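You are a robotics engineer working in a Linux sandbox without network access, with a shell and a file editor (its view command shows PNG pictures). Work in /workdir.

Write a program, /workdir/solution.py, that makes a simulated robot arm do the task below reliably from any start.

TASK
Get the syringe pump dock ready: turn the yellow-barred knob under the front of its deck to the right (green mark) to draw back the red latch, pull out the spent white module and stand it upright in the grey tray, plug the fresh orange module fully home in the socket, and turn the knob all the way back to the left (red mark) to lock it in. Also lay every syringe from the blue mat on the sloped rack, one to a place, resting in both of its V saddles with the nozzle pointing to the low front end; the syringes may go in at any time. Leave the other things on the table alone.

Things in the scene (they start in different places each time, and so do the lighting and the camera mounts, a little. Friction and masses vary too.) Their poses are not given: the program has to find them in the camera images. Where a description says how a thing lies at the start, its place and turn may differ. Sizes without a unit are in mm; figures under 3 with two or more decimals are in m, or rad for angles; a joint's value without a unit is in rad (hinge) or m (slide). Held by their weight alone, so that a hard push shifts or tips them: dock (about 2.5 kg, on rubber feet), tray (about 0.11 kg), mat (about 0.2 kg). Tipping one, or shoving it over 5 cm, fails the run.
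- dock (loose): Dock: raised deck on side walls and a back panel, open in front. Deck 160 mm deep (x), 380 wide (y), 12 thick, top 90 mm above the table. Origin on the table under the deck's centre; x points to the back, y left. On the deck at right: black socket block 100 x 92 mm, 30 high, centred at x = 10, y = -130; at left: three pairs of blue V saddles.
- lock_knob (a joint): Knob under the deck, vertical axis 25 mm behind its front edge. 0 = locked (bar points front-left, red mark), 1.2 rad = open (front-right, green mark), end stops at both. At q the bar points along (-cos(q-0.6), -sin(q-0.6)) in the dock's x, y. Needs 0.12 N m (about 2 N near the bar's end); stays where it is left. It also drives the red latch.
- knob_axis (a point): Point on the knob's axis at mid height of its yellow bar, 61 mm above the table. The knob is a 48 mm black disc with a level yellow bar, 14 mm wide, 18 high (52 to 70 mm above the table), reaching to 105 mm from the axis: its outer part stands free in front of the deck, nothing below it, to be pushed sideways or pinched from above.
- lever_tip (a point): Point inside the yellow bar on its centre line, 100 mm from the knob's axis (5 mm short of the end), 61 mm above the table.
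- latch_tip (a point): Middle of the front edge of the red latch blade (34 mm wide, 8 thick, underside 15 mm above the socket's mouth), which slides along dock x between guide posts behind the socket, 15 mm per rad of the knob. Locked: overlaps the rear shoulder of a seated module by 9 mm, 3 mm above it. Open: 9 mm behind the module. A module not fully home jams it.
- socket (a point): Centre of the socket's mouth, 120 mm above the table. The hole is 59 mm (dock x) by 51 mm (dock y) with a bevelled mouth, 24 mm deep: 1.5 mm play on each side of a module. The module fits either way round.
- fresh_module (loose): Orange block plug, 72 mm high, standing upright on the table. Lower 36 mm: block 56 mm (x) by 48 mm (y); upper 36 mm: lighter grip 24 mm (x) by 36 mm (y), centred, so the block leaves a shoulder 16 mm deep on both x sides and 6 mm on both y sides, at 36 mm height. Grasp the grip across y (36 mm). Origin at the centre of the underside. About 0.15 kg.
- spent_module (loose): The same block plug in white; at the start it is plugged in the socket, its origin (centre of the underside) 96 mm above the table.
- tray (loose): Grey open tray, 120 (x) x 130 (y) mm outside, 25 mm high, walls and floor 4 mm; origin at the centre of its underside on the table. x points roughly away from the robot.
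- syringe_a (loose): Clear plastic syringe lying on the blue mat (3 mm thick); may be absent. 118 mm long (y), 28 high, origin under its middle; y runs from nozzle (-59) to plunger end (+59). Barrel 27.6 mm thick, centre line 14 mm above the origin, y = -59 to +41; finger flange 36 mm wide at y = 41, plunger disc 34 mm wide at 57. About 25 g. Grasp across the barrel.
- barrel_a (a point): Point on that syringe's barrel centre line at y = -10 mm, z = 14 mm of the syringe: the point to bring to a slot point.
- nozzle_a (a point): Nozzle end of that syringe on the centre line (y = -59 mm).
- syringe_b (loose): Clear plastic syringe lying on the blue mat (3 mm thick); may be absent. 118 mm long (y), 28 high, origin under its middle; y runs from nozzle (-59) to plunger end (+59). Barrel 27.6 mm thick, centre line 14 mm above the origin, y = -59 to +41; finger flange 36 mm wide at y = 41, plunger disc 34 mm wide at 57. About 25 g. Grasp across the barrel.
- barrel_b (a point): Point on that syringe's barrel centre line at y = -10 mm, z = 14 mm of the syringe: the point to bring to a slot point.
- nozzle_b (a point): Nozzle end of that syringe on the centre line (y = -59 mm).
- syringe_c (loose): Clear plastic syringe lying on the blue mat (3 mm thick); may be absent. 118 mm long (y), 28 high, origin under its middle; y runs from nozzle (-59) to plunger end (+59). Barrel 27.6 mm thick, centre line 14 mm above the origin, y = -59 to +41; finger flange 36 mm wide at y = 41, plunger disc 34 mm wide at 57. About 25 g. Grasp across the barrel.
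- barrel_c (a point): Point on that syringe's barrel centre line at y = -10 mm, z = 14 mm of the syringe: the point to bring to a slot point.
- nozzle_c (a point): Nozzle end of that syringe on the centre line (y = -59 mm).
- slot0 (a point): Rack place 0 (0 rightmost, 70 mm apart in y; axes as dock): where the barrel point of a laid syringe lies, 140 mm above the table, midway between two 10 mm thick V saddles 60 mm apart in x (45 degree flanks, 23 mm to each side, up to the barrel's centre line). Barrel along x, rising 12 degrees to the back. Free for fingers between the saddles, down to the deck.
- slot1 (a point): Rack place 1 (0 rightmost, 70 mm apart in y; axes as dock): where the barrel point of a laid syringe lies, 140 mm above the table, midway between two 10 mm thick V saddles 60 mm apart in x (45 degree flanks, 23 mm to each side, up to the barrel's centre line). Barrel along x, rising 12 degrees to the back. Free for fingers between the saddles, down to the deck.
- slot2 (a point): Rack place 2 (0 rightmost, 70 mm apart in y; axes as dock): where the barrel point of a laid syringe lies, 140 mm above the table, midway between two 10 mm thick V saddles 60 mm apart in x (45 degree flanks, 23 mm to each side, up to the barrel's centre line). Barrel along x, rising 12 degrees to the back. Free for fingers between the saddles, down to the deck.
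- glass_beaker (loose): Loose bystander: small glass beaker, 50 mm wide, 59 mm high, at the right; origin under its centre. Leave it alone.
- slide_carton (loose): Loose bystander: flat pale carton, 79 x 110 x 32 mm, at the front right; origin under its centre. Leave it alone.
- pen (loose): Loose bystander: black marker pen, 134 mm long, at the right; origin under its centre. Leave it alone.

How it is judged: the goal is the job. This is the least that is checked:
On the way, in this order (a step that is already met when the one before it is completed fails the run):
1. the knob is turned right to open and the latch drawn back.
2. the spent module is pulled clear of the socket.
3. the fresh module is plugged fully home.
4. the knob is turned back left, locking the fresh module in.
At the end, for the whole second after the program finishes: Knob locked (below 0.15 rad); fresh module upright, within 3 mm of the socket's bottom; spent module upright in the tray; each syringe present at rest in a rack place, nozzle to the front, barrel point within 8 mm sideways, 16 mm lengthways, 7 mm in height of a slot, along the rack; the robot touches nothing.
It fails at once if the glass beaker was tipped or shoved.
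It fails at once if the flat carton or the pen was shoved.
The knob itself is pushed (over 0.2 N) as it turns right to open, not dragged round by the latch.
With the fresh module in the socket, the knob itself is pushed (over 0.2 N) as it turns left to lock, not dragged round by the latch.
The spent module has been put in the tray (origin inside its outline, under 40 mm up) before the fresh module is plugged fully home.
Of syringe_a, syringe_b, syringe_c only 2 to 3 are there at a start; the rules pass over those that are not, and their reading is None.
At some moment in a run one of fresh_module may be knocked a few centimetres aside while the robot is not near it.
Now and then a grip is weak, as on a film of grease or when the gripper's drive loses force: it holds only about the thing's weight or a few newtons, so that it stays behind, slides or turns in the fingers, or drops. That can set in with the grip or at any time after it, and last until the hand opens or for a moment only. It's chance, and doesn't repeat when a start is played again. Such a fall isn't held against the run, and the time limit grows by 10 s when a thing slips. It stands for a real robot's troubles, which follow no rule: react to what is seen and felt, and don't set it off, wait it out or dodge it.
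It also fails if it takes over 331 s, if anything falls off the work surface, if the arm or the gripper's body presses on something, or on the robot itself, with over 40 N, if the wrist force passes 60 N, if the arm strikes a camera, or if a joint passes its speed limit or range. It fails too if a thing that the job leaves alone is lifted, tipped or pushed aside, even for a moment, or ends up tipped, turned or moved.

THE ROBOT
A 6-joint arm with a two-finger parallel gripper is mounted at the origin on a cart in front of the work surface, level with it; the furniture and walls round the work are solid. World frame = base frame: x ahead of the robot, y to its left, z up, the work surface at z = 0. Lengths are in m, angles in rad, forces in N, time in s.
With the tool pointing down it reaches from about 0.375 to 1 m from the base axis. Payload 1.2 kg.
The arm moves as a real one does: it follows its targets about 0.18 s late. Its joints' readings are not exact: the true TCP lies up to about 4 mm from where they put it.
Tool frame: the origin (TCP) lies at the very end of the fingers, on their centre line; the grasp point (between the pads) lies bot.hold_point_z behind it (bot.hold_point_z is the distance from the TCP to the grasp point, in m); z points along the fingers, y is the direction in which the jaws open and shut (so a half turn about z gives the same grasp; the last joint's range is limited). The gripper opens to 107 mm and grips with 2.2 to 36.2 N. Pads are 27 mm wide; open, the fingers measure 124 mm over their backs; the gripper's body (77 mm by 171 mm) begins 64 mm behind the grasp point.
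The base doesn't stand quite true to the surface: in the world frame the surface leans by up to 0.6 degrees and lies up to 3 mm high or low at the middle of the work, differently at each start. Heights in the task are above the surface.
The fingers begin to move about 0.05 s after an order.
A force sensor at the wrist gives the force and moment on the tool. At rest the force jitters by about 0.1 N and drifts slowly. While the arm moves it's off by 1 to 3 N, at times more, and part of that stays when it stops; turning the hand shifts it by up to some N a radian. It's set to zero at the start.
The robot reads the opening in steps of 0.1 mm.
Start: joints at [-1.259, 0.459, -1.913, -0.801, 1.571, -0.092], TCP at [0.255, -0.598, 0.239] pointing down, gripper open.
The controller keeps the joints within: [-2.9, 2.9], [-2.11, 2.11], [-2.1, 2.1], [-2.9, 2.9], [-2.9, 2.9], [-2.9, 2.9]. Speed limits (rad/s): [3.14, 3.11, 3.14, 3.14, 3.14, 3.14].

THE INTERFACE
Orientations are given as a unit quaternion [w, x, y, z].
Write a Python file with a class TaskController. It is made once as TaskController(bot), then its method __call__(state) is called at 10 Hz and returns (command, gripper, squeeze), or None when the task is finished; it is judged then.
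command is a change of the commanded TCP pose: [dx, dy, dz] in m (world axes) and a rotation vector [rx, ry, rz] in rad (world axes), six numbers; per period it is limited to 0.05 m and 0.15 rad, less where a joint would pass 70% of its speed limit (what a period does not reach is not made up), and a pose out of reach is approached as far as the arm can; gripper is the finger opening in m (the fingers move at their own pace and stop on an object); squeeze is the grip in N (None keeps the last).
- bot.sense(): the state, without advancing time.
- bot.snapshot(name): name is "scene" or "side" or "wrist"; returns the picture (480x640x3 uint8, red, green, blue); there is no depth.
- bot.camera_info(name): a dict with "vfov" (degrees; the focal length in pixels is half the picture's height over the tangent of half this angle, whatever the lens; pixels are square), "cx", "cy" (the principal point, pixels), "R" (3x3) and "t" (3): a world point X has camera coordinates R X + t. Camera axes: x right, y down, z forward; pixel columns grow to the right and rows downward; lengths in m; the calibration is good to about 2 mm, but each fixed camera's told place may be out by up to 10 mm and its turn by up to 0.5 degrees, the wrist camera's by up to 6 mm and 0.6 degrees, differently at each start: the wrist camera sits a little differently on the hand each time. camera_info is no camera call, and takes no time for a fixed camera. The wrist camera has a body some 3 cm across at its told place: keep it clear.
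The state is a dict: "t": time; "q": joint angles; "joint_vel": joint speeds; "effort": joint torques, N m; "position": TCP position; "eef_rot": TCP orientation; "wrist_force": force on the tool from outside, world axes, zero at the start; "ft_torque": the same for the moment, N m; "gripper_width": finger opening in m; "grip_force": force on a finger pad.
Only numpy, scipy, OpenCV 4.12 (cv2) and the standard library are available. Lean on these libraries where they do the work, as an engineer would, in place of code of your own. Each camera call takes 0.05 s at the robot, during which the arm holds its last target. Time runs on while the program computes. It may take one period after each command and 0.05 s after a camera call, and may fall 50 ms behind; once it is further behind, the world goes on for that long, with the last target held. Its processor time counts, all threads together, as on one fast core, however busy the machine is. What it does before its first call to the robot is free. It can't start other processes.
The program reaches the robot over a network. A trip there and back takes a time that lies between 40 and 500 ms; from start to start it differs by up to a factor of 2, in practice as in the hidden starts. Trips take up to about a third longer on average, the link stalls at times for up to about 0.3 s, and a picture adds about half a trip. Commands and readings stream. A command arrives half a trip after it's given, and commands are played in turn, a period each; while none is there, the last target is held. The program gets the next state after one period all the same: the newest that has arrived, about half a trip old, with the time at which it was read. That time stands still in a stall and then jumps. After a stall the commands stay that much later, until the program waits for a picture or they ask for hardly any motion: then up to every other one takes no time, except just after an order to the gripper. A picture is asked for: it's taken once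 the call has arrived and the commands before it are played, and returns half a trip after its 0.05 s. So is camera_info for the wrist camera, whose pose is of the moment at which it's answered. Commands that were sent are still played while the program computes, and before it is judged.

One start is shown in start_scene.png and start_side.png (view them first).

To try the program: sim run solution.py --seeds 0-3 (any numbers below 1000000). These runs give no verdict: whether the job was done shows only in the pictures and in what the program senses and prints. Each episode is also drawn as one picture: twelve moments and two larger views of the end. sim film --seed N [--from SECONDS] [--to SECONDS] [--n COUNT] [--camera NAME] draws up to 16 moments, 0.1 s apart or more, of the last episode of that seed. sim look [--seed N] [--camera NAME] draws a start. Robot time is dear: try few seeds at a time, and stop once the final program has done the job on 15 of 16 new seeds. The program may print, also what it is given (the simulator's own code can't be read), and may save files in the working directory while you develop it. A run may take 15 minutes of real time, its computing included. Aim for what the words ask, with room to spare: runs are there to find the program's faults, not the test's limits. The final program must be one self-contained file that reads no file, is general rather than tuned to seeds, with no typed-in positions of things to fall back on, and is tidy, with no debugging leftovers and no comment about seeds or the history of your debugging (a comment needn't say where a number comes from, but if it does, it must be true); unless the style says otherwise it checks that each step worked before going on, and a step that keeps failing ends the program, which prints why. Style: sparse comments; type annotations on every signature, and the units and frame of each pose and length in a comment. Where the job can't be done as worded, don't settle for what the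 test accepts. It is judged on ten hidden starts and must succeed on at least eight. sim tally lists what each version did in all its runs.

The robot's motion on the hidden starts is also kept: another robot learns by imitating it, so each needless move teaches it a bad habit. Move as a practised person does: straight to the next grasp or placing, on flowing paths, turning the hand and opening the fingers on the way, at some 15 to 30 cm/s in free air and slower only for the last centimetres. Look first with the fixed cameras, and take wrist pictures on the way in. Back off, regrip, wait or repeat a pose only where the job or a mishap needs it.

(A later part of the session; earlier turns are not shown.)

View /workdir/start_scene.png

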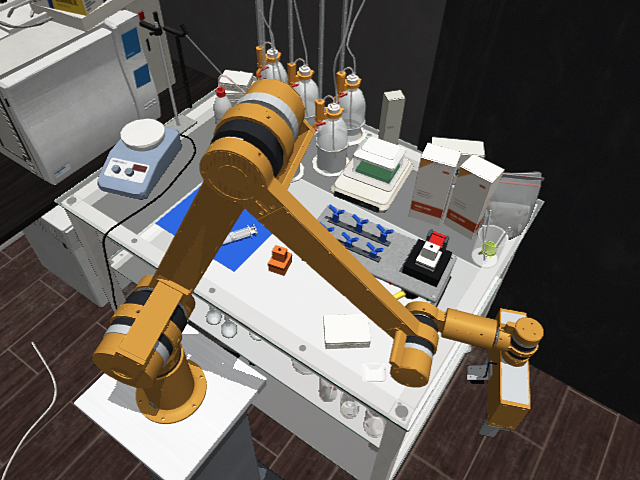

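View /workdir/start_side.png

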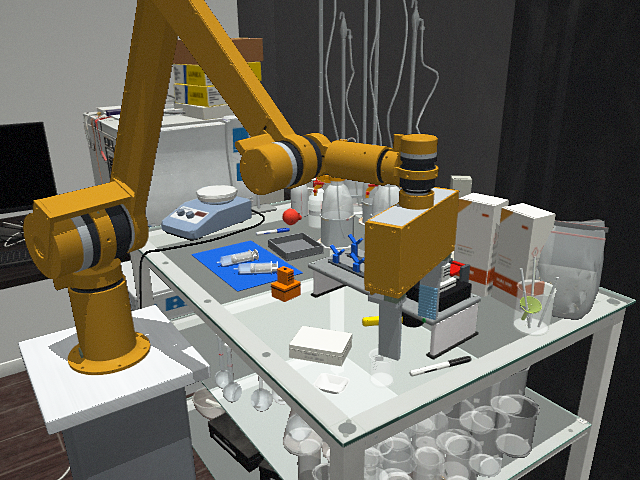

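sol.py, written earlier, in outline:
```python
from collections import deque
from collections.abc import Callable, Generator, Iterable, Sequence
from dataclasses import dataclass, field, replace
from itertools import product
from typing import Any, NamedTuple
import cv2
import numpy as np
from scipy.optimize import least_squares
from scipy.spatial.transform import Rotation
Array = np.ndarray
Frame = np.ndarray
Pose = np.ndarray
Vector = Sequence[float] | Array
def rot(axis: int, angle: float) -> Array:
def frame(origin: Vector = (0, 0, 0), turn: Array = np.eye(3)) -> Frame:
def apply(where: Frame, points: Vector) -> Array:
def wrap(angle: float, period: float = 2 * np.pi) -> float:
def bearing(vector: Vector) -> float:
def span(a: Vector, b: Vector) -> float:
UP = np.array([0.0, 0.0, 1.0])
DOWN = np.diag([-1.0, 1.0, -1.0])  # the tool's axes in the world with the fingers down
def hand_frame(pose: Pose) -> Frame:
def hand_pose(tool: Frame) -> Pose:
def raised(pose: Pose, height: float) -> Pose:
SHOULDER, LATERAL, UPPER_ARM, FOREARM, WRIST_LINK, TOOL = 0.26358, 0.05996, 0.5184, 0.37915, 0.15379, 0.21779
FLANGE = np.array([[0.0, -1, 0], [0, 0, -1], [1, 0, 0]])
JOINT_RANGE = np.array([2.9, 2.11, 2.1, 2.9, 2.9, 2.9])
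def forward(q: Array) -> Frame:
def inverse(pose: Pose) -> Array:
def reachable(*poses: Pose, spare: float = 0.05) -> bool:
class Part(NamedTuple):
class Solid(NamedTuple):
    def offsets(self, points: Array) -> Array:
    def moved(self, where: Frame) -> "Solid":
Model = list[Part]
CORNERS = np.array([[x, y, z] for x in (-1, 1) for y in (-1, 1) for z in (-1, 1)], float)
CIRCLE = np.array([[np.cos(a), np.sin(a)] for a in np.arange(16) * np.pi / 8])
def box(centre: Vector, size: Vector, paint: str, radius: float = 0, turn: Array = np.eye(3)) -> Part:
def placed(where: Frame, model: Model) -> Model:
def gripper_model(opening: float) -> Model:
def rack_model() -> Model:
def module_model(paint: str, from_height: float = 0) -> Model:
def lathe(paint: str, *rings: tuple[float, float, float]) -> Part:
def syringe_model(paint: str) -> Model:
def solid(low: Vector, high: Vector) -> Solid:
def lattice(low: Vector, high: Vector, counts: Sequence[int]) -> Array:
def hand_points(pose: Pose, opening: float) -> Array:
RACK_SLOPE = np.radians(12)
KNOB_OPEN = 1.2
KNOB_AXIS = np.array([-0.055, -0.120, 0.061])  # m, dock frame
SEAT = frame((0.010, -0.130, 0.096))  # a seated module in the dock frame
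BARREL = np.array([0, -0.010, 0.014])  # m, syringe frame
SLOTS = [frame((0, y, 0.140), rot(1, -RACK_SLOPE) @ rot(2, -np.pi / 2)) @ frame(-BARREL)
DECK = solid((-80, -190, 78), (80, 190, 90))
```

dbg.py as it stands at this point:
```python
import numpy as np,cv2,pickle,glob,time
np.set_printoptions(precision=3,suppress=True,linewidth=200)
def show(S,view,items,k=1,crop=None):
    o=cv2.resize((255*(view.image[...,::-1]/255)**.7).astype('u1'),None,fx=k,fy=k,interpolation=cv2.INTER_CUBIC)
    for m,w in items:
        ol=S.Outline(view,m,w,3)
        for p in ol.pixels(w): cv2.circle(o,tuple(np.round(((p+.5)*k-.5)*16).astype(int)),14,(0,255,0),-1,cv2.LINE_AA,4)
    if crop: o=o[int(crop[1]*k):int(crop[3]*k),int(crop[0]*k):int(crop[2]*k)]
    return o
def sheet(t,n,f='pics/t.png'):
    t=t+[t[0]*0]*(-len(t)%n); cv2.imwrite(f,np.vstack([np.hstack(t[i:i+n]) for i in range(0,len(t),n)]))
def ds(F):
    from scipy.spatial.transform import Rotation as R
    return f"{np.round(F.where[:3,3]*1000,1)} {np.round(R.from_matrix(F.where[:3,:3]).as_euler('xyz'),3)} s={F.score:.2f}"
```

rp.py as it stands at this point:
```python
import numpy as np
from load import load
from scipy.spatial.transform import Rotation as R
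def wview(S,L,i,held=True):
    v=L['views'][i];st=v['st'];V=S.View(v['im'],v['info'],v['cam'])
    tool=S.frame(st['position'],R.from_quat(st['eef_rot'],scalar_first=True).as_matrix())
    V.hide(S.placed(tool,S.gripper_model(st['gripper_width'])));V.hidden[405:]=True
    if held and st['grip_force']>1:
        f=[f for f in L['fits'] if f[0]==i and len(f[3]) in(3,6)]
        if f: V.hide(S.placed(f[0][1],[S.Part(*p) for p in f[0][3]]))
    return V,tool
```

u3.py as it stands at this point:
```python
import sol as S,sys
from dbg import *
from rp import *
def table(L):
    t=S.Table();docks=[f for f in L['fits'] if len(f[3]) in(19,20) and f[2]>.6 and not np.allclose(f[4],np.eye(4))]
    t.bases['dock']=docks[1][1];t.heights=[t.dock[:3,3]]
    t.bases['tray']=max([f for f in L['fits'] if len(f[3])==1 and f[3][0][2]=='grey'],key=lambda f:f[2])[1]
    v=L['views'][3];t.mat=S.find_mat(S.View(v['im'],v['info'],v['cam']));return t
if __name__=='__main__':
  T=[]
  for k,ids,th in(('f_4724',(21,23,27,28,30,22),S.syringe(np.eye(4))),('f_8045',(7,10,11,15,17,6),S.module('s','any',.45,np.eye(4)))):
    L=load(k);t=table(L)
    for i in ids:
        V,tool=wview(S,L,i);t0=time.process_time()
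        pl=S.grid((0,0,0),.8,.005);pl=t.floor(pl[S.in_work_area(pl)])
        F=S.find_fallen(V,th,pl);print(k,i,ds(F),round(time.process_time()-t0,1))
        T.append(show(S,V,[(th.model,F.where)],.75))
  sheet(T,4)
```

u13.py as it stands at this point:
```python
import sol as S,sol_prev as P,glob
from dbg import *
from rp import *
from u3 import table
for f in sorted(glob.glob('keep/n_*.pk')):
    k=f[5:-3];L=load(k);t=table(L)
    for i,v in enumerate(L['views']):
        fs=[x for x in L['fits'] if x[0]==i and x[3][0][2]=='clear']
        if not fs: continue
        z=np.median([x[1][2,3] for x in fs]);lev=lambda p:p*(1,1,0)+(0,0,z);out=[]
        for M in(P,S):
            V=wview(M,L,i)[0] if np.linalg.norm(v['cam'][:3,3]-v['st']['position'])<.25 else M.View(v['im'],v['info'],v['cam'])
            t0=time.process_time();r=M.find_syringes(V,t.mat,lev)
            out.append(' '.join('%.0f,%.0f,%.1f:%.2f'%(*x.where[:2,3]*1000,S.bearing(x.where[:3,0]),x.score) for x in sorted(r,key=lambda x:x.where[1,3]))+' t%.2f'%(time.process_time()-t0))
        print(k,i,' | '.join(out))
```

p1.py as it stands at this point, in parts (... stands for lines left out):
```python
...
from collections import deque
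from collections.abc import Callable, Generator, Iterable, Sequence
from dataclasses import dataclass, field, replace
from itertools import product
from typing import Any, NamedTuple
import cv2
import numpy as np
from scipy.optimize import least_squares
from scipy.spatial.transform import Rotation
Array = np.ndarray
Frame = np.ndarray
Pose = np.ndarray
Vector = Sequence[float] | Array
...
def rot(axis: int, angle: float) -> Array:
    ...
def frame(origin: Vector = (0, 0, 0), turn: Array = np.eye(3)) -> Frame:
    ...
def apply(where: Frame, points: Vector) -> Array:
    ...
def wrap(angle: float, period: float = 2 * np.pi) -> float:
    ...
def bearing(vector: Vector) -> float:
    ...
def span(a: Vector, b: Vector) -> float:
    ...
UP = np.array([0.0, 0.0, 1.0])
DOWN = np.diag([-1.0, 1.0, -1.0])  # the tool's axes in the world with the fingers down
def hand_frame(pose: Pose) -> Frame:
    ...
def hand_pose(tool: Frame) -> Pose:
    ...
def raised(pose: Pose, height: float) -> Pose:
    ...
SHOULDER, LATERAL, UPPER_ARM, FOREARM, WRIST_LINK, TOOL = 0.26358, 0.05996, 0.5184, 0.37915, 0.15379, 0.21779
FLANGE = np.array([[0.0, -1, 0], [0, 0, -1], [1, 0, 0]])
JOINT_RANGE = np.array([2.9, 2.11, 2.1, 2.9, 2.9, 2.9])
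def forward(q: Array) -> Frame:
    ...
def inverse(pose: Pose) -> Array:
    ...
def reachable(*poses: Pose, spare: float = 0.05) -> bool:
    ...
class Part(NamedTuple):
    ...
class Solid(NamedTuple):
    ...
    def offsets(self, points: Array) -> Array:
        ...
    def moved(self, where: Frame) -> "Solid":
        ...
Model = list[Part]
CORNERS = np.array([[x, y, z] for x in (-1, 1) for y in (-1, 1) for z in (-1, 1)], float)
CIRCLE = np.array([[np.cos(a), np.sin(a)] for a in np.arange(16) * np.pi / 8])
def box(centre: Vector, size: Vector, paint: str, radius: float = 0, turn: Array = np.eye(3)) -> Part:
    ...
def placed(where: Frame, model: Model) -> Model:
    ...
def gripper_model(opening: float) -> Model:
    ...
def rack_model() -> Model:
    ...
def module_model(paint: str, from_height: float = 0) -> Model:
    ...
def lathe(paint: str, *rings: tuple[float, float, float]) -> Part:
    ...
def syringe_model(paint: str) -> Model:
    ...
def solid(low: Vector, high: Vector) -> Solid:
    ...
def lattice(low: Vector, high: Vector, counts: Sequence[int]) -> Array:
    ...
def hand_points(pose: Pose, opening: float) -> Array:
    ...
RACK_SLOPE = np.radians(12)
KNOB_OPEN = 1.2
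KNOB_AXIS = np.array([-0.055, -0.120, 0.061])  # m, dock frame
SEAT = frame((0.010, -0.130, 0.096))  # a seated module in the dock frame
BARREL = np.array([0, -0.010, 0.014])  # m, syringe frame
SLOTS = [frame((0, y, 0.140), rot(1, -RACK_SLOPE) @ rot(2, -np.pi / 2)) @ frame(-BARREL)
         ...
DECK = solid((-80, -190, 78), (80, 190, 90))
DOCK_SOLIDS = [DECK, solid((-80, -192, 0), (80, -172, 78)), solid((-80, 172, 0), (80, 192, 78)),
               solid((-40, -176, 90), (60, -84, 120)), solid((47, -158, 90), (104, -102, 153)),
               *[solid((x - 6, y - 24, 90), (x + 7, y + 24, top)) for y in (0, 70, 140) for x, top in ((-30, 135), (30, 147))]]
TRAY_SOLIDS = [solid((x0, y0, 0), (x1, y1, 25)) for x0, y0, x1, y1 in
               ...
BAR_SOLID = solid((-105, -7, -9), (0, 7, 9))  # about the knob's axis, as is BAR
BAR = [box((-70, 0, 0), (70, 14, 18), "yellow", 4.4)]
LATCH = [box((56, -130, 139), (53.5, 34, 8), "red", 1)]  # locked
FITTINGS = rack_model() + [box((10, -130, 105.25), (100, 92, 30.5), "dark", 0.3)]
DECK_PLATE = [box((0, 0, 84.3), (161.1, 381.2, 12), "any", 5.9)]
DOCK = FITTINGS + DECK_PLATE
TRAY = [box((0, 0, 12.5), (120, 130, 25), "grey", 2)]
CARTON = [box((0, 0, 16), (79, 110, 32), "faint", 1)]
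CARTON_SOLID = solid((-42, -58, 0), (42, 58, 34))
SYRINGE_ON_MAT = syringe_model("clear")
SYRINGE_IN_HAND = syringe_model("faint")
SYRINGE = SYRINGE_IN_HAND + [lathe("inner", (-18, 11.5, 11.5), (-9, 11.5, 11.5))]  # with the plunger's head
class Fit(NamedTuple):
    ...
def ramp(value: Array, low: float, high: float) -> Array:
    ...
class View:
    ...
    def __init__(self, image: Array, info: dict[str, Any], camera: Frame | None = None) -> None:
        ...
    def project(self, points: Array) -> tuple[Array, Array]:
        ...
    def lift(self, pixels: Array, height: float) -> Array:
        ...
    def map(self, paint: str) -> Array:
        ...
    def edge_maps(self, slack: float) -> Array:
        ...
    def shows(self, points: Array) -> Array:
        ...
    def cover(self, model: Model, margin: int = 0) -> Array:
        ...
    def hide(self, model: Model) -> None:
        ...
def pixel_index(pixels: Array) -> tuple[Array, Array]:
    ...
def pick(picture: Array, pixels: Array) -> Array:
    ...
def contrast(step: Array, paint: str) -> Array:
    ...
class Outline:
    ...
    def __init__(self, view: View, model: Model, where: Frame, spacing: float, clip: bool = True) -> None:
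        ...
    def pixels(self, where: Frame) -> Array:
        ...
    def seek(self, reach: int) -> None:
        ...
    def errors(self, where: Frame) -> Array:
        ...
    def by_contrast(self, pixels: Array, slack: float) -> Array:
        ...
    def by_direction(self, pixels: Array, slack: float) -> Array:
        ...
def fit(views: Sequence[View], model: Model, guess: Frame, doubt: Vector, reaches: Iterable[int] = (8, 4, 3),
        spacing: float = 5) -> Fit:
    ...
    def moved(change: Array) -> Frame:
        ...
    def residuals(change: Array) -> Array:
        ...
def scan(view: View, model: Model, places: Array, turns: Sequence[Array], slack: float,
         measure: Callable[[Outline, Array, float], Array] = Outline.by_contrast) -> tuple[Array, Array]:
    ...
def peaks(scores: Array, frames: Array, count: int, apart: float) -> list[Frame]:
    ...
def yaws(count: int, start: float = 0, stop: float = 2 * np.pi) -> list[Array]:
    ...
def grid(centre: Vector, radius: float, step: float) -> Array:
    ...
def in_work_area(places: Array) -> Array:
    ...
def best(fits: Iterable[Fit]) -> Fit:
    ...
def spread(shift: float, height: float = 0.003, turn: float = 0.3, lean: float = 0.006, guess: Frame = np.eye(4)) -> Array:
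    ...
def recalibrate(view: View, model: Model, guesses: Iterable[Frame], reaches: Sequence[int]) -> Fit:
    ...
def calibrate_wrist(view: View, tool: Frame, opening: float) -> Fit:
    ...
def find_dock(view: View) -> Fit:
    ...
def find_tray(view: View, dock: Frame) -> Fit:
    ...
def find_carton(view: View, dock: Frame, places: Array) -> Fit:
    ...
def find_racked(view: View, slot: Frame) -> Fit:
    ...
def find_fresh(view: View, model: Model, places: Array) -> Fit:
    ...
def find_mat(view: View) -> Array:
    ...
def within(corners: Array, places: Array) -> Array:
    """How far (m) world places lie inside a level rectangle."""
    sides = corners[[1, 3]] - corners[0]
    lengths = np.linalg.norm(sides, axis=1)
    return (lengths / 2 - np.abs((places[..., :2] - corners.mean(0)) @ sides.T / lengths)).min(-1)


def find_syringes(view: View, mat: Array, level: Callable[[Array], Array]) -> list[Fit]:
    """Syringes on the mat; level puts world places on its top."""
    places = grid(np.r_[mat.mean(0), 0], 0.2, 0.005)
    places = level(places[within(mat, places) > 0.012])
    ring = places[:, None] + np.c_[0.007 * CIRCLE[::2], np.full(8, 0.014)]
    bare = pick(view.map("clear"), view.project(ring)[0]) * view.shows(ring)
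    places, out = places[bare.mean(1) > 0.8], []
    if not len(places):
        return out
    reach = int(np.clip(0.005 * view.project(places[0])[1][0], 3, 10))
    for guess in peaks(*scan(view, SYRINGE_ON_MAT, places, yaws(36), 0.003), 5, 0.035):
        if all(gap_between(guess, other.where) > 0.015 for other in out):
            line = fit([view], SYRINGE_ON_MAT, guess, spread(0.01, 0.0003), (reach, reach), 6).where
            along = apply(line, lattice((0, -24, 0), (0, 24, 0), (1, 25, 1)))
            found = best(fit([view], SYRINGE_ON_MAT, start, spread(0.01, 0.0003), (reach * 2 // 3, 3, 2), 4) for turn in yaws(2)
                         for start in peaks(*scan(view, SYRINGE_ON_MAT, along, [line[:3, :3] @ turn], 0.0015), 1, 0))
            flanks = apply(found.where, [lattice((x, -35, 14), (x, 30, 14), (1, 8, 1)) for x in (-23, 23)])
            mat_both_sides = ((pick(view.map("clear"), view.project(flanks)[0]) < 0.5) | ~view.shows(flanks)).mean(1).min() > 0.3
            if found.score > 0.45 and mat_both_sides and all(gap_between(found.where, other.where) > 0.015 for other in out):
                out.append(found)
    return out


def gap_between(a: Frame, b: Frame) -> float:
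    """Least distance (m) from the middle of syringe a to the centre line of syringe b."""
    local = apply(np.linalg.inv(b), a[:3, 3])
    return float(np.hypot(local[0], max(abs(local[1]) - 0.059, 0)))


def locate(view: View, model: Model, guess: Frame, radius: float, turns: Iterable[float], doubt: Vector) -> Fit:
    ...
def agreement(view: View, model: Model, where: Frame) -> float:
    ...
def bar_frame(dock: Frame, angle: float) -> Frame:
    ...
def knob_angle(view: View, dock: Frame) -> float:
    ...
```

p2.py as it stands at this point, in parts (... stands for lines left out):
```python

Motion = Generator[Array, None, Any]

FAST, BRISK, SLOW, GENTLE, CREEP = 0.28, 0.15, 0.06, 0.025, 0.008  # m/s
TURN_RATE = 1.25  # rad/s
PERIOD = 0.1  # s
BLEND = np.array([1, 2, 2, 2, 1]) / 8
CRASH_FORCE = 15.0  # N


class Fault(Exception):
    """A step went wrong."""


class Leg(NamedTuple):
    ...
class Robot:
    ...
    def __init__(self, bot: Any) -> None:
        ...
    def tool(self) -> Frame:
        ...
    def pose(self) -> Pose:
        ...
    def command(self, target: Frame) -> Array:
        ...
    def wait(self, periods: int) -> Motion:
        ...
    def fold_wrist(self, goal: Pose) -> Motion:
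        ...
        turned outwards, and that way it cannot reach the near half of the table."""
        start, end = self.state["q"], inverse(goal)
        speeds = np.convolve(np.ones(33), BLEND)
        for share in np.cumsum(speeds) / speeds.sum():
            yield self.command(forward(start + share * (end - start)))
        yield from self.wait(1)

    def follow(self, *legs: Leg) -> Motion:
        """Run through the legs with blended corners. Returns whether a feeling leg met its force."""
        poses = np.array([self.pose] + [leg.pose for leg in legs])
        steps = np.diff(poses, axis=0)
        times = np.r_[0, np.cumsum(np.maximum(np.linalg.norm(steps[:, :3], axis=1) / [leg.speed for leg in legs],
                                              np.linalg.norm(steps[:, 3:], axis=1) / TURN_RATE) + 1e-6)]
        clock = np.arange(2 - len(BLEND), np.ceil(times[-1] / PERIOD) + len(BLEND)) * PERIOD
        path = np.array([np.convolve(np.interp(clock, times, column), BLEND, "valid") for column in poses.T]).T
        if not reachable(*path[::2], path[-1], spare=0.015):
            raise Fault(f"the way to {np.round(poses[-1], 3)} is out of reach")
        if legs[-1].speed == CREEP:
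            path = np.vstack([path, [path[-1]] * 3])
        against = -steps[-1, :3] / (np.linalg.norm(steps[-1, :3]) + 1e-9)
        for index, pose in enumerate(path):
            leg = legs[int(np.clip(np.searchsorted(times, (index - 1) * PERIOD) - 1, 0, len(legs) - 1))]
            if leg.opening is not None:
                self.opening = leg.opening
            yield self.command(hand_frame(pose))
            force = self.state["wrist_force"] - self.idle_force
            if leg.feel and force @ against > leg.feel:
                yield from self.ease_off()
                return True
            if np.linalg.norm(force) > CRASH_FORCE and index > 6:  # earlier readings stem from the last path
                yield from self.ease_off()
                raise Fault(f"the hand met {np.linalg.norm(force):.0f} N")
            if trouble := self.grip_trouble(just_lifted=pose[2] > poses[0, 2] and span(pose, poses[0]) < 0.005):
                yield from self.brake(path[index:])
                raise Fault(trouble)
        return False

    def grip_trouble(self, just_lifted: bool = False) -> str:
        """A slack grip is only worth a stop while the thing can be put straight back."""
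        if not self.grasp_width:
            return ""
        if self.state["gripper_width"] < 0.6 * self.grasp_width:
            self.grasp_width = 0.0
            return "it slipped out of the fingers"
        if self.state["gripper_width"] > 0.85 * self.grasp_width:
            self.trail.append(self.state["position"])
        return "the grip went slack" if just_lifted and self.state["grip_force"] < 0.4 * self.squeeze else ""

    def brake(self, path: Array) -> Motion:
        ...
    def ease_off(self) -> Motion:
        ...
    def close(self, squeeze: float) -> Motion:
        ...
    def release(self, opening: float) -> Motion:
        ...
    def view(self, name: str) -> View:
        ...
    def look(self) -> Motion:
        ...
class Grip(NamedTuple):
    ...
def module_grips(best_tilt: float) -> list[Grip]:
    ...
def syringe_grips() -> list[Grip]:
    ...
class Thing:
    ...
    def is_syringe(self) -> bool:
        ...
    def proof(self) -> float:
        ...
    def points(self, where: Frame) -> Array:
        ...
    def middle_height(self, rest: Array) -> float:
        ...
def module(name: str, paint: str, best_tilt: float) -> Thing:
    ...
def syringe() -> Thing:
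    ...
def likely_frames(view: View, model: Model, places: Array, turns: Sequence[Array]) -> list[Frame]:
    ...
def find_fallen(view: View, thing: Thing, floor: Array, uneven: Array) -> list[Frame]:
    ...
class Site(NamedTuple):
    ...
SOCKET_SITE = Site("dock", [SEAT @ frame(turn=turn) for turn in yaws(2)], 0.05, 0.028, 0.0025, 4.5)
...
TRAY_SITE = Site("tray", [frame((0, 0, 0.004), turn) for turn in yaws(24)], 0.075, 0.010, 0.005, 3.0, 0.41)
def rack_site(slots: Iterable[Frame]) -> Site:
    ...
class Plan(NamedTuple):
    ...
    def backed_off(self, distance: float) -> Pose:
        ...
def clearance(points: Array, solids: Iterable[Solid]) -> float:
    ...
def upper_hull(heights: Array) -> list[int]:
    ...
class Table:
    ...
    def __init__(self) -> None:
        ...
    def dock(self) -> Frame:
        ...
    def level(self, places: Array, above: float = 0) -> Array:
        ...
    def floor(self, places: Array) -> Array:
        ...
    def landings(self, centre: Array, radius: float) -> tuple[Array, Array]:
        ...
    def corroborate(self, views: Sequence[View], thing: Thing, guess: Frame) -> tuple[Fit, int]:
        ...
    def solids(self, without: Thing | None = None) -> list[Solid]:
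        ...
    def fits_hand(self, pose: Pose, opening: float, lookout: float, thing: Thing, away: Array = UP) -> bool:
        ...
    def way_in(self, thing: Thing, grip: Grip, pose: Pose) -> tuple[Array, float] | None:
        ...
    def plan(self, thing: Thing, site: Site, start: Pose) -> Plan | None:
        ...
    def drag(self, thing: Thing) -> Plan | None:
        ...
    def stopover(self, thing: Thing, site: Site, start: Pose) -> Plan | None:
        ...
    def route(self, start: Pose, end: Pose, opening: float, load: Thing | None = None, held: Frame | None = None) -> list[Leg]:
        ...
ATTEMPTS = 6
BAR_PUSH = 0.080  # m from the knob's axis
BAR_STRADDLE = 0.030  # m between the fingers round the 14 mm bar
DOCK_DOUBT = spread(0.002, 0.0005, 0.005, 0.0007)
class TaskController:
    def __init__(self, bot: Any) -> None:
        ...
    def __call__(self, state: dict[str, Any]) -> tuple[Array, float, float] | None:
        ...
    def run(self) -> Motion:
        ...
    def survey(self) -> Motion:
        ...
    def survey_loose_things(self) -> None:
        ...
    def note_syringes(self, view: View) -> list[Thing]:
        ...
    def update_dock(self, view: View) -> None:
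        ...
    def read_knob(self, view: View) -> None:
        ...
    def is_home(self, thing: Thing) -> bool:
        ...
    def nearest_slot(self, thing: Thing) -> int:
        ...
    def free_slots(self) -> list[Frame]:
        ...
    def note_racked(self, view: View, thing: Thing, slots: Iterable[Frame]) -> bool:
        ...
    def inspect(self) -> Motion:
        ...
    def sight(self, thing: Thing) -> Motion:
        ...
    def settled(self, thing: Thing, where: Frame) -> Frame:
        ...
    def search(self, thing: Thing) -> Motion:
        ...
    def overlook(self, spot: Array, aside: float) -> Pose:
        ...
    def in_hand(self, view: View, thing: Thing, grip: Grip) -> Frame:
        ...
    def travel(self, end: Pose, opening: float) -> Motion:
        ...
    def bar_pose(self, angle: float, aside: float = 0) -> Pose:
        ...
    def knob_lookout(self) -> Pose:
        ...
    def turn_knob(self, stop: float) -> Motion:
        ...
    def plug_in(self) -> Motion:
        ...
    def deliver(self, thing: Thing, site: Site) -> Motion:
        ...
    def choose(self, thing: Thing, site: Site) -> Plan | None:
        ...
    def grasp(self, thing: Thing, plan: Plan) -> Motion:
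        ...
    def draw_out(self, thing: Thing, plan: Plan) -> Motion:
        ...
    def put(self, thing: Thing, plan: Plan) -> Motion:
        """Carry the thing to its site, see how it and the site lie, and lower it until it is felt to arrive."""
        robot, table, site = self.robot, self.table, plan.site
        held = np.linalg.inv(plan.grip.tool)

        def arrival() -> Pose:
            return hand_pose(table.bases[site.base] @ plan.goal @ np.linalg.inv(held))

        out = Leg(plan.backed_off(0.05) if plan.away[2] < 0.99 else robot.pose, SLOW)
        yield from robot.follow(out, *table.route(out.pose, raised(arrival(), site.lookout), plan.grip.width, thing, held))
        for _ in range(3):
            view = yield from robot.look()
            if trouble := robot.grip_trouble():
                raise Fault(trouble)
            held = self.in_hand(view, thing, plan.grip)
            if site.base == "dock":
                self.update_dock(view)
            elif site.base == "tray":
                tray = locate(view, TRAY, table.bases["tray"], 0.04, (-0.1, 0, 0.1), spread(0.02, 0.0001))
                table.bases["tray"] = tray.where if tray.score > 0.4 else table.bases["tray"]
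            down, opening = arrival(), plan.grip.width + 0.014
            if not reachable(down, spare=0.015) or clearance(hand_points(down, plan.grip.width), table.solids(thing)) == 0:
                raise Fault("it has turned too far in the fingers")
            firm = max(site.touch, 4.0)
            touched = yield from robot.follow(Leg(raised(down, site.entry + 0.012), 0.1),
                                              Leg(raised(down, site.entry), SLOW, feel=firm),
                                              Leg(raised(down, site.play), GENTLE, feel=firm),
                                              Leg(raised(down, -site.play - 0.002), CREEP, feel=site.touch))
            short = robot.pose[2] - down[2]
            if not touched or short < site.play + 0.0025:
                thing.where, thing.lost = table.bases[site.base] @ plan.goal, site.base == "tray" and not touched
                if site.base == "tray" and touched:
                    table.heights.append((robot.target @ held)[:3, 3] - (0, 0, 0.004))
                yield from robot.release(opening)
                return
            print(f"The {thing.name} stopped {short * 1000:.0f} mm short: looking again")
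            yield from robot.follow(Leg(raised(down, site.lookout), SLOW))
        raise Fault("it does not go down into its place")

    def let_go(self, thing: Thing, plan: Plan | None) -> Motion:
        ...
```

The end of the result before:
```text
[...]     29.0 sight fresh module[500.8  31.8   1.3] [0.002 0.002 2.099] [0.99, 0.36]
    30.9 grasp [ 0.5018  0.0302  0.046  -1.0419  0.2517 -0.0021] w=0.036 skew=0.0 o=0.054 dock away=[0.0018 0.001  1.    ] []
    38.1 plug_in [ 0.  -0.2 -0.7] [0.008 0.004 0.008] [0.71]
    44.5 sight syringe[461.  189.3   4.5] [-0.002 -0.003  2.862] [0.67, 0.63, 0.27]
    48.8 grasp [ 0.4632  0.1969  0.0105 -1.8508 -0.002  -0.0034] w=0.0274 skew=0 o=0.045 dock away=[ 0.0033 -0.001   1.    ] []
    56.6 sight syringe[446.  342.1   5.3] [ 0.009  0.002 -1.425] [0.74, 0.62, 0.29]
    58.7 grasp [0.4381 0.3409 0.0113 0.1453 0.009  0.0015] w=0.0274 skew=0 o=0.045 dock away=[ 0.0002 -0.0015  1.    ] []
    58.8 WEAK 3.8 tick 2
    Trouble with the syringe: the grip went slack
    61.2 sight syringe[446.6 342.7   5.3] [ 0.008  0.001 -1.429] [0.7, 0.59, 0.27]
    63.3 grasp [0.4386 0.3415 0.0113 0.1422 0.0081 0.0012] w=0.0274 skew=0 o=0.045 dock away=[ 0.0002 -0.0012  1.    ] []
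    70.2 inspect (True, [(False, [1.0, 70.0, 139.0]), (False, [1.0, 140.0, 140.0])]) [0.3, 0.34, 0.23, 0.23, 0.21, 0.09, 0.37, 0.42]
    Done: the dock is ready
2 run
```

```bash
cd /workdir && cp d/q_0875.pk keep/n_0875.pk; cp d/q_8880.pk keep/n_8880.pk; cat > u20.py <<'E'
import sol as S,glob
from dbg import *
from rp import *
from u3 import table
def cue(V,w):
    c=S.pick(V.image,V.project(S.apply(w,[S.lattice((-4,y,14),(4,y+20,14),(3,6,1)) for y in(-40,8)]))[0]).mean(1)
    b=(c[:,2]-c[:,0])/(c[:,2]+10);return b[0]-b[1]
for f in sorted(glob.glob('keep/[nh]_*.pk')):
    k=f[5:-3];L=load(k);t=table(L)
    wr=lambda i:np.linalg.norm(L['views'][i]['cam'][:3,3]-L['views'][i]['st']['position'])<.25
    cl=[x for x in L['fits'] if x[3][0][2]=='clear']
    truth=[x for x in cl if wr(x[0]) and x[2]>.58]
    if not truth: continue
    i=cl[0][0];v=L['views'][i];V=S.View(v['im'],v['info'],v['cam']);z=cl[0][1][2,3];o=''
    rec=[];f0=S.fit
    def ff(*a):
        r=f0(*a)
        if len(a[4])==3: rec.append(r)
        return r
    S.fit=ff;R_=S.find_syringes(V,t.mat,lambda p:p*(1,1,0)+(0,0,z));S.fit=f0
    for r in R_:
        n=[x for x in truth if S.gap_between(r.where,x[1])<.02]
        if not n: o+=' | ?';continue
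        tr=max(n,key=lambda x:x[2])[1];j=[q for q,x in enumerate(rec) if x is r][0];a,b=rec[j//2*2:j//2*2+2]
        if a.where[:3,1]@tr[:3,1]<0: a,b=b,a
        o+=' | %.2f/%.2f  %5.2f/%5.2f'%(a.score,b.score,cue(V,a.where),cue(V,b.where))
    print(k,o)
E
python3 u20.py
```

```text
h_5005  | 0.82/0.50   0.19/-0.14 | 0.90/0.59   0.15/-0.01
n_0690  | 0.91/0.75   0.16/-0.01 | 0.90/0.69   0.12/-0.01 | 0.88/0.52   0.17/-0.03
n_0875  | 0.81/0.69   0.10/-0.01 | 0.90/0.77   0.12/-0.01
n_2794  | ? | 0.90/0.72   0.11/-0.00 | 0.93/0.81   0.13/-0.01
n_2839  | 0.82/0.71   0.18/-0.03 | 0.93/0.77   0.16/-0.01 | 0.93/0.69   0.13/-0.01
n_3153  | 0.85/0.81   0.12/-0.01 | 0.69/0.68   0.13/-0.02 | 0.52/0.38   0.12/-0.08
n_4469  | 0.72/0.69   0.13/-0.01 | 0.85/0.71   0.17/-0.04 | 0.79/0.67   0.13/-0.01
n_4806  | 0.97/0.68   0.20/-0.01 | 0.91/0.76   0.18/-0.01 | 0.97/0.74   0.21/-0.02
n_6667  | 0.76/0.72   0.16/-0.04 | 0.88/0.70   0.14/-0.00
n_7260  | 0.93/0.72   0.11/-0.01 | 0.62/0.75   0.12/-0.02
n_7280  | 0.85/0.75   0.11/-0.01 | 0.91/0.75   0.13/-0.01
n_7694  | 0.80/0.70   0.18/-0.01 | 0.79/0.67   0.15/-0.01
n_8045  | 0.56/0.74   0.16/-0.01 | 0.85/0.67   0.11/-0.02 | 0.90/0.58   0.10/-0.03
n_8527  | 0.88/0.72   0.22/-0.01 | 0.81/0.76   0.20/-0.01 | 0.93/0.70   0.17/-0.01
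n_8880  | 0.77/0.70   0.13/ 0.01 | 0.86/0.73   0.12/-0.02
n_9964  | 0.76/0.59   0.11/-0.02 | 0.94/0.81   0.15/-0.01
```

```bash
cd /workdir && python3 - <<'E'
def sub(s,a,b):
    assert s.count(a)==1,(s.count(a),a)
    return s.replace(a,b)
def between(s,a,b,new):
    i=s.index(a);return s[:i]+new+s[s.index(b,i):]
s=open('p1.py').read()
s=between(s,"def find_syringes","def gap_between",'''def fit_on_mat(view: View, guess: Frame) -> Fit:
    """A syringe near a guess that may be end for end, or out lengthways."""
    def merit(found: Fit) -> float:
        halves = apply(found.where, [lattice((-4, y, 14), (4, y + 20, 14), (3, 6, 1)) for y in (-40, 8)])
        red, _, blue = pick(view.image, view.project(halves)[0]).mean(1).T
        empty, filled = (blue - red) / (blue + 10)  # the mat shows bluer through the half without the plunger
        return found.score + 2 * np.clip(empty - filled, -0.15, 0.15)

    reach = int(np.clip(0.005 * view.project(guess[:3, 3])[1][0], 3, 10))
    line = fit([view], SYRINGE_ON_MAT, guess, spread(0.01, 0.0003), (reach, reach), 6).where
    along = apply(line, lattice((0, -24, 0), (0, 24, 0), (1, 25, 1)))
    fits = [fit([view], SYRINGE_ON_MAT, start, spread(0.01, 0.0003), (reach * 2 // 3, 3, 2), 4) for turn in yaws(2)
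            for start in peaks(*scan(view, SYRINGE_ON_MAT, along, [line[:3, :3] @ turn], 0.0015), 1, 0)]
    return max(fits, key=merit, default=Fit(guess, 0))


def find_syringes(view: View, mat: Array, level: Callable[[Array], Array]) -> list[Fit]:
    """Syringes on the mat, given by its world corners; level puts world places on its top."""
    places = grid(np.r_[mat.mean(0), 0], 0.2, 0.005)
    places = level(places[within(mat, places) > 0.012])
    ring = places[:, None] + np.c_[0.007 * CIRCLE[::2], np.full(8, 0.014)]
    bare = pick(view.map("clear"), view.project(ring)[0]) * view.shows(ring)
    places, out = places[bare.mean(1) > 0.8], []
    for guess in peaks(*scan(view, SYRINGE_ON_MAT, places, yaws(36), 0.003), 5, 0.035) if len(places) else []:
        if all(gap_between(guess, other.where) > 0.015 for other in out):
            found = fit_on_mat(view, guess)
            flanks = apply(found.where, [lattice((x, -35, 14), (x, 30, 14), (1, 8, 1)) for x in (-23, 23)])
            mat_both_sides = ((pick(view.map("clear"), view.project(flanks)[0]) < 0.5) | ~view.shows(flanks)).mean(1).min() > 0.3
            if found.score > 0.45 and mat_both_sides and all(gap_between(found.where, other.where) > 0.015 for other in out):
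                out.append(found)
    return out


''')
open('p1.py','w').write(s)
s=open('p2.py').read()
s=sub(s,'''        return "the grip went slack" if just_lifted and self.state["grip_force"] < 0.4 * self.squeeze else ""
''','''        if self.state["grip_force"] < 0.4 * self.squeeze:
            if just_lifted:
                return "the grip went slack"
            self.squeeze = FULL_SQUEEZE
        return ""
''')
s=sub(s,'"""A slack grip is only worth a stop while the thing can be put straight back."""','"""A slack grip is worth a stop while the thing can be put straight back; later, all it gets is more force."""')
s=sub(s,"CRASH_FORCE = 15.0  # N\n","CRASH_FORCE, FULL_SQUEEZE = 15.0, 36.0  # N\n")
s=sub(s,"just_lifted=pose[2] > poses[0, 2] and span(pose, poses[0]) < 0.005","lifting and span(pose, poses[0]) < 0.005")
s=sub(s,"    def follow(self, *legs: Leg) -> Motion:","    def follow(self, *legs: Leg, lifting: bool = False) -> Motion:")
s=sub(s,"        yield from robot.follow(out, *table.route(out.pose, raised(arrival(), site.lookout), plan.grip.width, thing, held))\n",
"        legs = table.route(out.pose, raised(arrival(), site.lookout), plan.grip.width, thing, held)\n        yield from robot.follow(out, *legs, lifting=True)\n")
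open('p2.py','w').write(s)
E
cat p1.py p2.py > solution.py; cp solution.py sol.py; awk 'length>130{print FNR": "$0}' sol.py; python3 -m pyflakes sol.py; python3 u13.py | cut -d'|' -f2 | head -60 | cut -c1-90 | paste - - ; sed -n '/^# -* motion/,/^# -* things/p' solution.py; wc solution.py
```

```text
 450,166,-1.8:0.86 408,245,-1.6:0.94 452,338,-1.2:0.86 t0.28	 455,168,-1.8:0.65 412,249,-1.6:0.68 455,341,-1.2:0.68 t0.34
 412,249,-1.6:0.70 456,340,-1.2:0.82 t0.26	 458,341,-1.2:0.72 t0.15
  t0.36	 458,187,2.8:0.81 441,340,-1.4:0.94 t0.24
 461,189,2.9:0.65 t0.16	 446,342,-1.4:0.61 t0.26
 447,343,-1.4:0.58 t0.16	  t0.38
 436,167,-1.6:0.84 457,256,2.1:0.90 443,333,1.9:0.90 t0.33	 437,165,-1.6:0.78 458,253,2.1:0.87 444,329,1.9:0.63 t0.31
 460,253,2.1:0.62 446,329,1.9:0.82 t0.33	 447,328,1.9:0.88 t0.52
  t0.38	 440,170,-1.1:0.93 412,276,1.3:0.82 438,347,-1.6:0.93 t0.29
 441,167,-1.1:0.63 414,271,1.4:0.62 436,345,-1.6:0.80 t0.30	 414,272,1.4:0.63 436,344,-1.6:0.68 t0.27
 439,343,-1.6:0.60 t0.16	  t0.30
 449,163,-1.9:0.85 428,257,-1.9:0.50 442,350,-1.6:0.66 t0.35	 451,166,-1.9:0.72 430,257,-1.9:0.68 t0.25
 432,257,-1.9:0.59 449,353,-1.6:0.65 t0.24	 450,354,-1.6:0.65 t0.14
  t0.32	 424,184,-2.1:0.88 456,269,-1.7:0.79 443,363,1.5:0.69 t0.30
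 423,179,-2.1:0.70 457,266,-1.7:0.59 447,361,1.5:0.70 t0.37	 458,265,-1.7:0.82 449,359,1.5:0.61 t0.27
 450,360,1.5:0.71 t0.23	  t0.40
 440,179,-1.6:0.91 425,260,1.8:0.94 442,339,-1.3:0.97 t0.34	 444,178,-1.6:0.61 431,259,1.8:0.68 446,338,-1.3:0.61 t0.35
 432,259,1.9:0.71 448,339,-1.3:0.69 t0.27	 432,260,1.8:0.69 448,339,-1.3:0.70 t0.28
 412,171,-2.2:0.88 442,256,-1.8:0.97 t0.22	 414,173,-2.3:0.80 444,257,-1.8:0.66 t0.28
 408,97,-1.6:0.45 445,257,-1.8:0.70 t0.27	  t0.41
  t0.38	 493,273,-0.1:0.61 418,311,-0.4:0.93 t0.25
 496,271,-0.1:0.77 421,310,-0.4:0.68 t0.26	 421,311,-0.4:0.80 t0.18
  t0.40	 417,218,1.9:0.94 412,321,-1.6:0.94 t0.25
 422,215,1.9:0.65 414,320,-1.6:0.75 t0.27	 415,320,-1.6:0.89 t0.17
  t0.44	 433,204,-2.7:0.79 442,341,-1.9:0.83 t0.23
 439,200,-2.7:0.75 445,338,-1.9:0.78 t0.26	 448,338,-1.9:0.88 t0.18
  t0.33	 440,165,2.2:0.97 423,250,-1.0:0.85 453,341,-1.7:0.56 t0.37
 444,166,2.2:0.78 423,251,-1.0:0.65 t0.28	 427,251,-1.0:0.64 456,339,-1.7:0.77 t0.33
 458,338,-1.7:0.71 t0.36	  t0.42
 457,152,-1.6:0.81 448,242,1.8:0.81 448,322,1.7:0.91 t0.39	 459,151,-1.5:0.58 450,240,1.8:0.67 449,320,1.7:0.56 t0.36
 451,240,1.8:0.59 450,320,1.7:0.66 t0.32	 451,321,1.7:0.76 t0.35
# ---------------------------------------------------------------- motion

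Motion = Generator[Array, None, Any]

FAST, BRISK, SLOW, GENTLE, CREEP = 0.28, 0.15, 0.06, 0.025, 0.008  # m/s
TURN_RATE = 1.25  # rad/s
PERIOD = 0.1  # s
BLEND = np.array([1, 2, 2, 2, 1]) / 8
CRASH_FORCE, FULL_SQUEEZE = 15.0, 36.0  # N


class Fault(Exception):
    """A step went wrong."""


class Leg(NamedTuple):
    """A straight stretch of a path: its end, its speed (m/s), the finger opening (m) ordered as it
    begins, and the force (N) against the path's last direction that ends the path."""
    pose: Pose
    speed: float = FAST
    opening: float | None = None
    feel: float | None = None


class Robot:
    """Keeps the commanded pose, and turns paths into one command a period."""

    def __init__(self, bot: Any) -> None:
        self.bot = bot
        self.state = bot.sense()
        self.target = self.tool()  # commanded tool frame
        self.opening, self.squeeze = self.state["gripper_width"], 25.0  # m, N
        self.idle_force = np.zeros(3)  # N, as read at the last stop in free air
        self.grasp_width = 0.0  # m, 0 while the hand is empty
        self.trail: deque[Array] = deque(maxlen=3)  # the last TCP places with the thing still in hand
        self.lenses = {name: bot.camera_info(name) for name in ("scene", "side", "wrist")}
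        told = {name: np.linalg.inv(frame(info["t"], info["R"])) for name, info in self.lenses.items()}
        self.mounts = {**told, "wrist": np.linalg.inv(self.target) @ told["wrist"]}  # wrist: in the tool frame

    def tool(self) -> Frame:
        return frame(self.state["position"], Rotation.from_quat(self.state["eef_rot"], scalar_first=True).as_matrix())

    @property
    def pose(self) -> Pose:
        return hand_pose(self.target)

    def command(self, target: Frame) -> Array:
        turn = Rotation.from_matrix(target[:3, :3] @ self.target[:3, :3].T).as_rotvec()
        shift, self.target = target[:3, 3] - self.target[:3, 3], target
        return np.r_[shift, turn]

    def wait(self, periods: int) -> Motion:
        for _ in range(periods):
            yield np.zeros(6)

    def fold_wrist(self, goal: Pose) -> Motion:
        """Swing to a pose in joint space, through the straight wrist: the arm starts with its wrist
        turned outwards, and that way it cannot reach the near half of the table."""
        start, end = self.state["q"], inverse(goal)
        speeds = np.convolve(np.ones(33), BLEND)
        for share in np.cumsum(speeds) / speeds.sum():
            yield self.command(forward(start + share * (end - start)))
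        yield from self.wait(1)

    def follow(self, *legs: Leg, lifting: bool = False) -> Motion:
        """Run through the legs with blended corners. Returns whether a feeling leg met its force."""
        poses = np.array([self.pose] + [leg.pose for leg in legs])
        steps = np.diff(poses, axis=0)
        times = np.r_[0, np.cumsum(np.maximum(np.linalg.norm(steps[:, :3], axis=1) / [leg.speed for leg in legs],
                                              np.linalg.norm(steps[:, 3:], axis=1) / TURN_RATE) + 1e-6)]
        clock = np.arange(2 - len(BLEND), np.ceil(times[-1] / PERIOD) + len(BLEND)) * PERIOD
        path = np.array([np.convolve(np.interp(clock, times, column), BLEND, "valid") for column in poses.T]).T
        if not reachable(*path[::2], path[-1], spare=0.015):
            raise Fault(f"the way to {np.round(poses[-1], 3)} is out of reach")
        if legs[-1].speed == CREEP:
            path = np.vstack([path, [path[-1]] * 3])
        against = -steps[-1, :3] / (np.linalg.norm(steps[-1, :3]) + 1e-9)
        for index, pose in enumerate(path):
            leg = legs[int(np.clip(np.searchsorted(times, (index - 1) * PERIOD) - 1, 0, len(legs) - 1))]
            if leg.opening is not None:
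                self.opening = leg.opening
            yield self.command(hand_frame(pose))
            force = self.state["wrist_force"] - self.idle_force
            if leg.feel and force @ against > leg.feel:
                yield from self.ease_off()
                return True
            if np.linalg.norm(force) > CRASH_FORCE and index > 6:  # earlier readings stem from the last path
                yield from self.ease_off()
                raise Fault(f"the hand met {np.linalg.norm(force):.0f} N")
            if trouble := self.grip_trouble(lifting and span(pose, poses[0]) < 0.005):
                yield from self.brake(path[index:])
                raise Fault(trouble)
        return False

    def grip_trouble(self, just_lifted: bool = False) -> str:
        """A slack grip is worth a stop while the thing can be put straight back; later, all it gets is more force."""
        if not self.grasp_width:
            return ""
        if self.state["gripper_width"] < 0.6 * self.grasp_width:
            self.grasp_width = 0.0
            return "it slipped out of the fingers"
        if self.state["gripper_width"] > 0.85 * self.grasp_width:
            self.trail.append(self.state["position"])
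        if self.state["grip_force"] < 0.4 * self.squeeze:
            if just_lifted:
                return "the grip went slack"
            self.squeeze = FULL_SQUEEZE
        return ""

    def brake(self, path: Array) -> Motion:
        for along in (0.6, 0.85):
            yield self.command(hand_frame(np.array([np.interp(along, np.arange(len(path)), column) for column in path.T])))

    def ease_off(self) -> Motion:
        """Bring the target back to where the hand is."""
        here, target = hand_pose(self.tool()), self.pose
        count = int(max(np.linalg.norm((here - target)[:3]) / 0.045, np.linalg.norm((here - target)[3:]) / 0.13)) + 1
        for pose in np.linspace(target, here, count + 1)[1:]:
            yield self.command(hand_frame(pose))

    def close(self, squeeze: float) -> Motion:
        """Shut the fingers with a force in N; returns their opening in m."""
        self.opening, self.squeeze = 0.0, squeeze
        yield from self.wait(1)
        for _ in range(15):
            before = self.state
            yield from self.wait(1)
            still = abs(self.state["gripper_width"] - before["gripper_width"]) < 0.0004 and self.state["t"] > before["t"]
            if still and (self.state["grip_force"] > 1 or self.state["gripper_width"] < 0.002):
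                break
        return self.state["gripper_width"]

    def release(self, opening: float) -> Motion:
        """Open the fingers to a width in m."""
        self.opening, self.grasp_width = opening, 0.0
        for _ in range(15):
            yield from self.wait(1)
            if self.state["gripper_width"] > opening - 0.006:
                return

    def view(self, name: str) -> View:
        image = self.bot.snapshot(name)
        self.state = self.bot.sense()
        if name != "wrist":
            return View(image, self.lenses[name], self.mounts[name])
        view = View(image, self.lenses[name], self.tool() @ self.mounts[name])
        view.hide(placed(self.tool(), gripper_model(self.state["gripper_width"])))
        view.hidden[405:] = True
        return view

    def look(self) -> Motion:
        """Let the arm come to rest in free air, and take a wrist picture."""
        yield from self.wait(2 if np.abs(self.state["joint_vel"]).max() < 0.2 else 3)
        for _ in range(4):
            view = self.view("wrist")
            if np.abs(self.state["joint_vel"]).max() < 0.015:
                break
        self.target, self.idle_force = self.tool(), self.state["wrist_force"]
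        return view


# ---------------------------------------------------------------- things, grips and places
 1546 10358 83621 solution.py
```

```bash
cd /workdir && python3 - <<'E'
def sub(s,a,b):
    assert s.count(a)==1,(s.count(a),a)
    return s.replace(a,b)
s=open('p1.py').read()
s=sub(s,"    return max(fits, key=merit, default=Fit(guess, 0))","    return best(Fit(found.where, merit(found)) for found in fits)")
s=sub(s,"found.score > 0.45 and mat_both","found.score > 0.62 and mat_both")
open('p1.py','w').write(s)
E
cat p1.py p2.py > solution.py; cp solution.py sol.py; python3 u13.py | cut -d'|' -f2 > m; grep -o ":[01]\.[0-9]*" m | sort | head -12 | tr '\n' ' '; grep -o ":[01]\.[0-9]*" m | wc -l; grep "408,97" m; sim run solution.py --seeds 100-103 | cut -c1-200
```

```text
:0.73 :0.74 :0.74 :0.78 :0.79 :0.79 :0.79 :0.80 :0.80 :0.81 :0.81 :0.82 109
seed 100: ran (67.31 s, 1.99 s of it while the program computed)
  peaks (forces smoothed over 0.04 s; joint_speed as a share of its limit): {'wrist_N': 10.92, 'joint_speed': 0.49}
  printed:
    Done: the dock is ready
seed 101: ran (79.93 s, 2.26 s of it while the program computed)
  peaks (forces smoothed over 0.04 s; joint_speed as a share of its limit): {'wrist_N': 11.71, 'joint_speed': 0.48}
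  printed:
    Trouble with the fresh module: the grip went slack
    Done: the dock is ready
seed 102: ran (68.24 s, 2.14 s of it while the program computed)
  peaks (forces smoothed over 0.04 s; joint_speed as a share of its limit): {'wrist_N': 11.12, 'joint_speed': 0.57}
  printed:
    Done: the dock is ready
seed 103: ran (62.08 s, 1.78 s of it while the program computed)
  peaks (forces smoothed over 0.04 s; joint_speed as a share of its limit): {'wrist_N': 20.74, 'joint_speed': 0.47}
  printed:
    Done: the dock is ready
seed 100 drawn, picture: /workdir/pics/film_74_100.png
seed 101 drawn, picture: /workdir/pics/film_74_101.png
seed 102 drawn, picture: /workdir/pics/film_74_102.png
seed 103 drawn, picture: /workdir/pics/film_74_103.png
4 run
```

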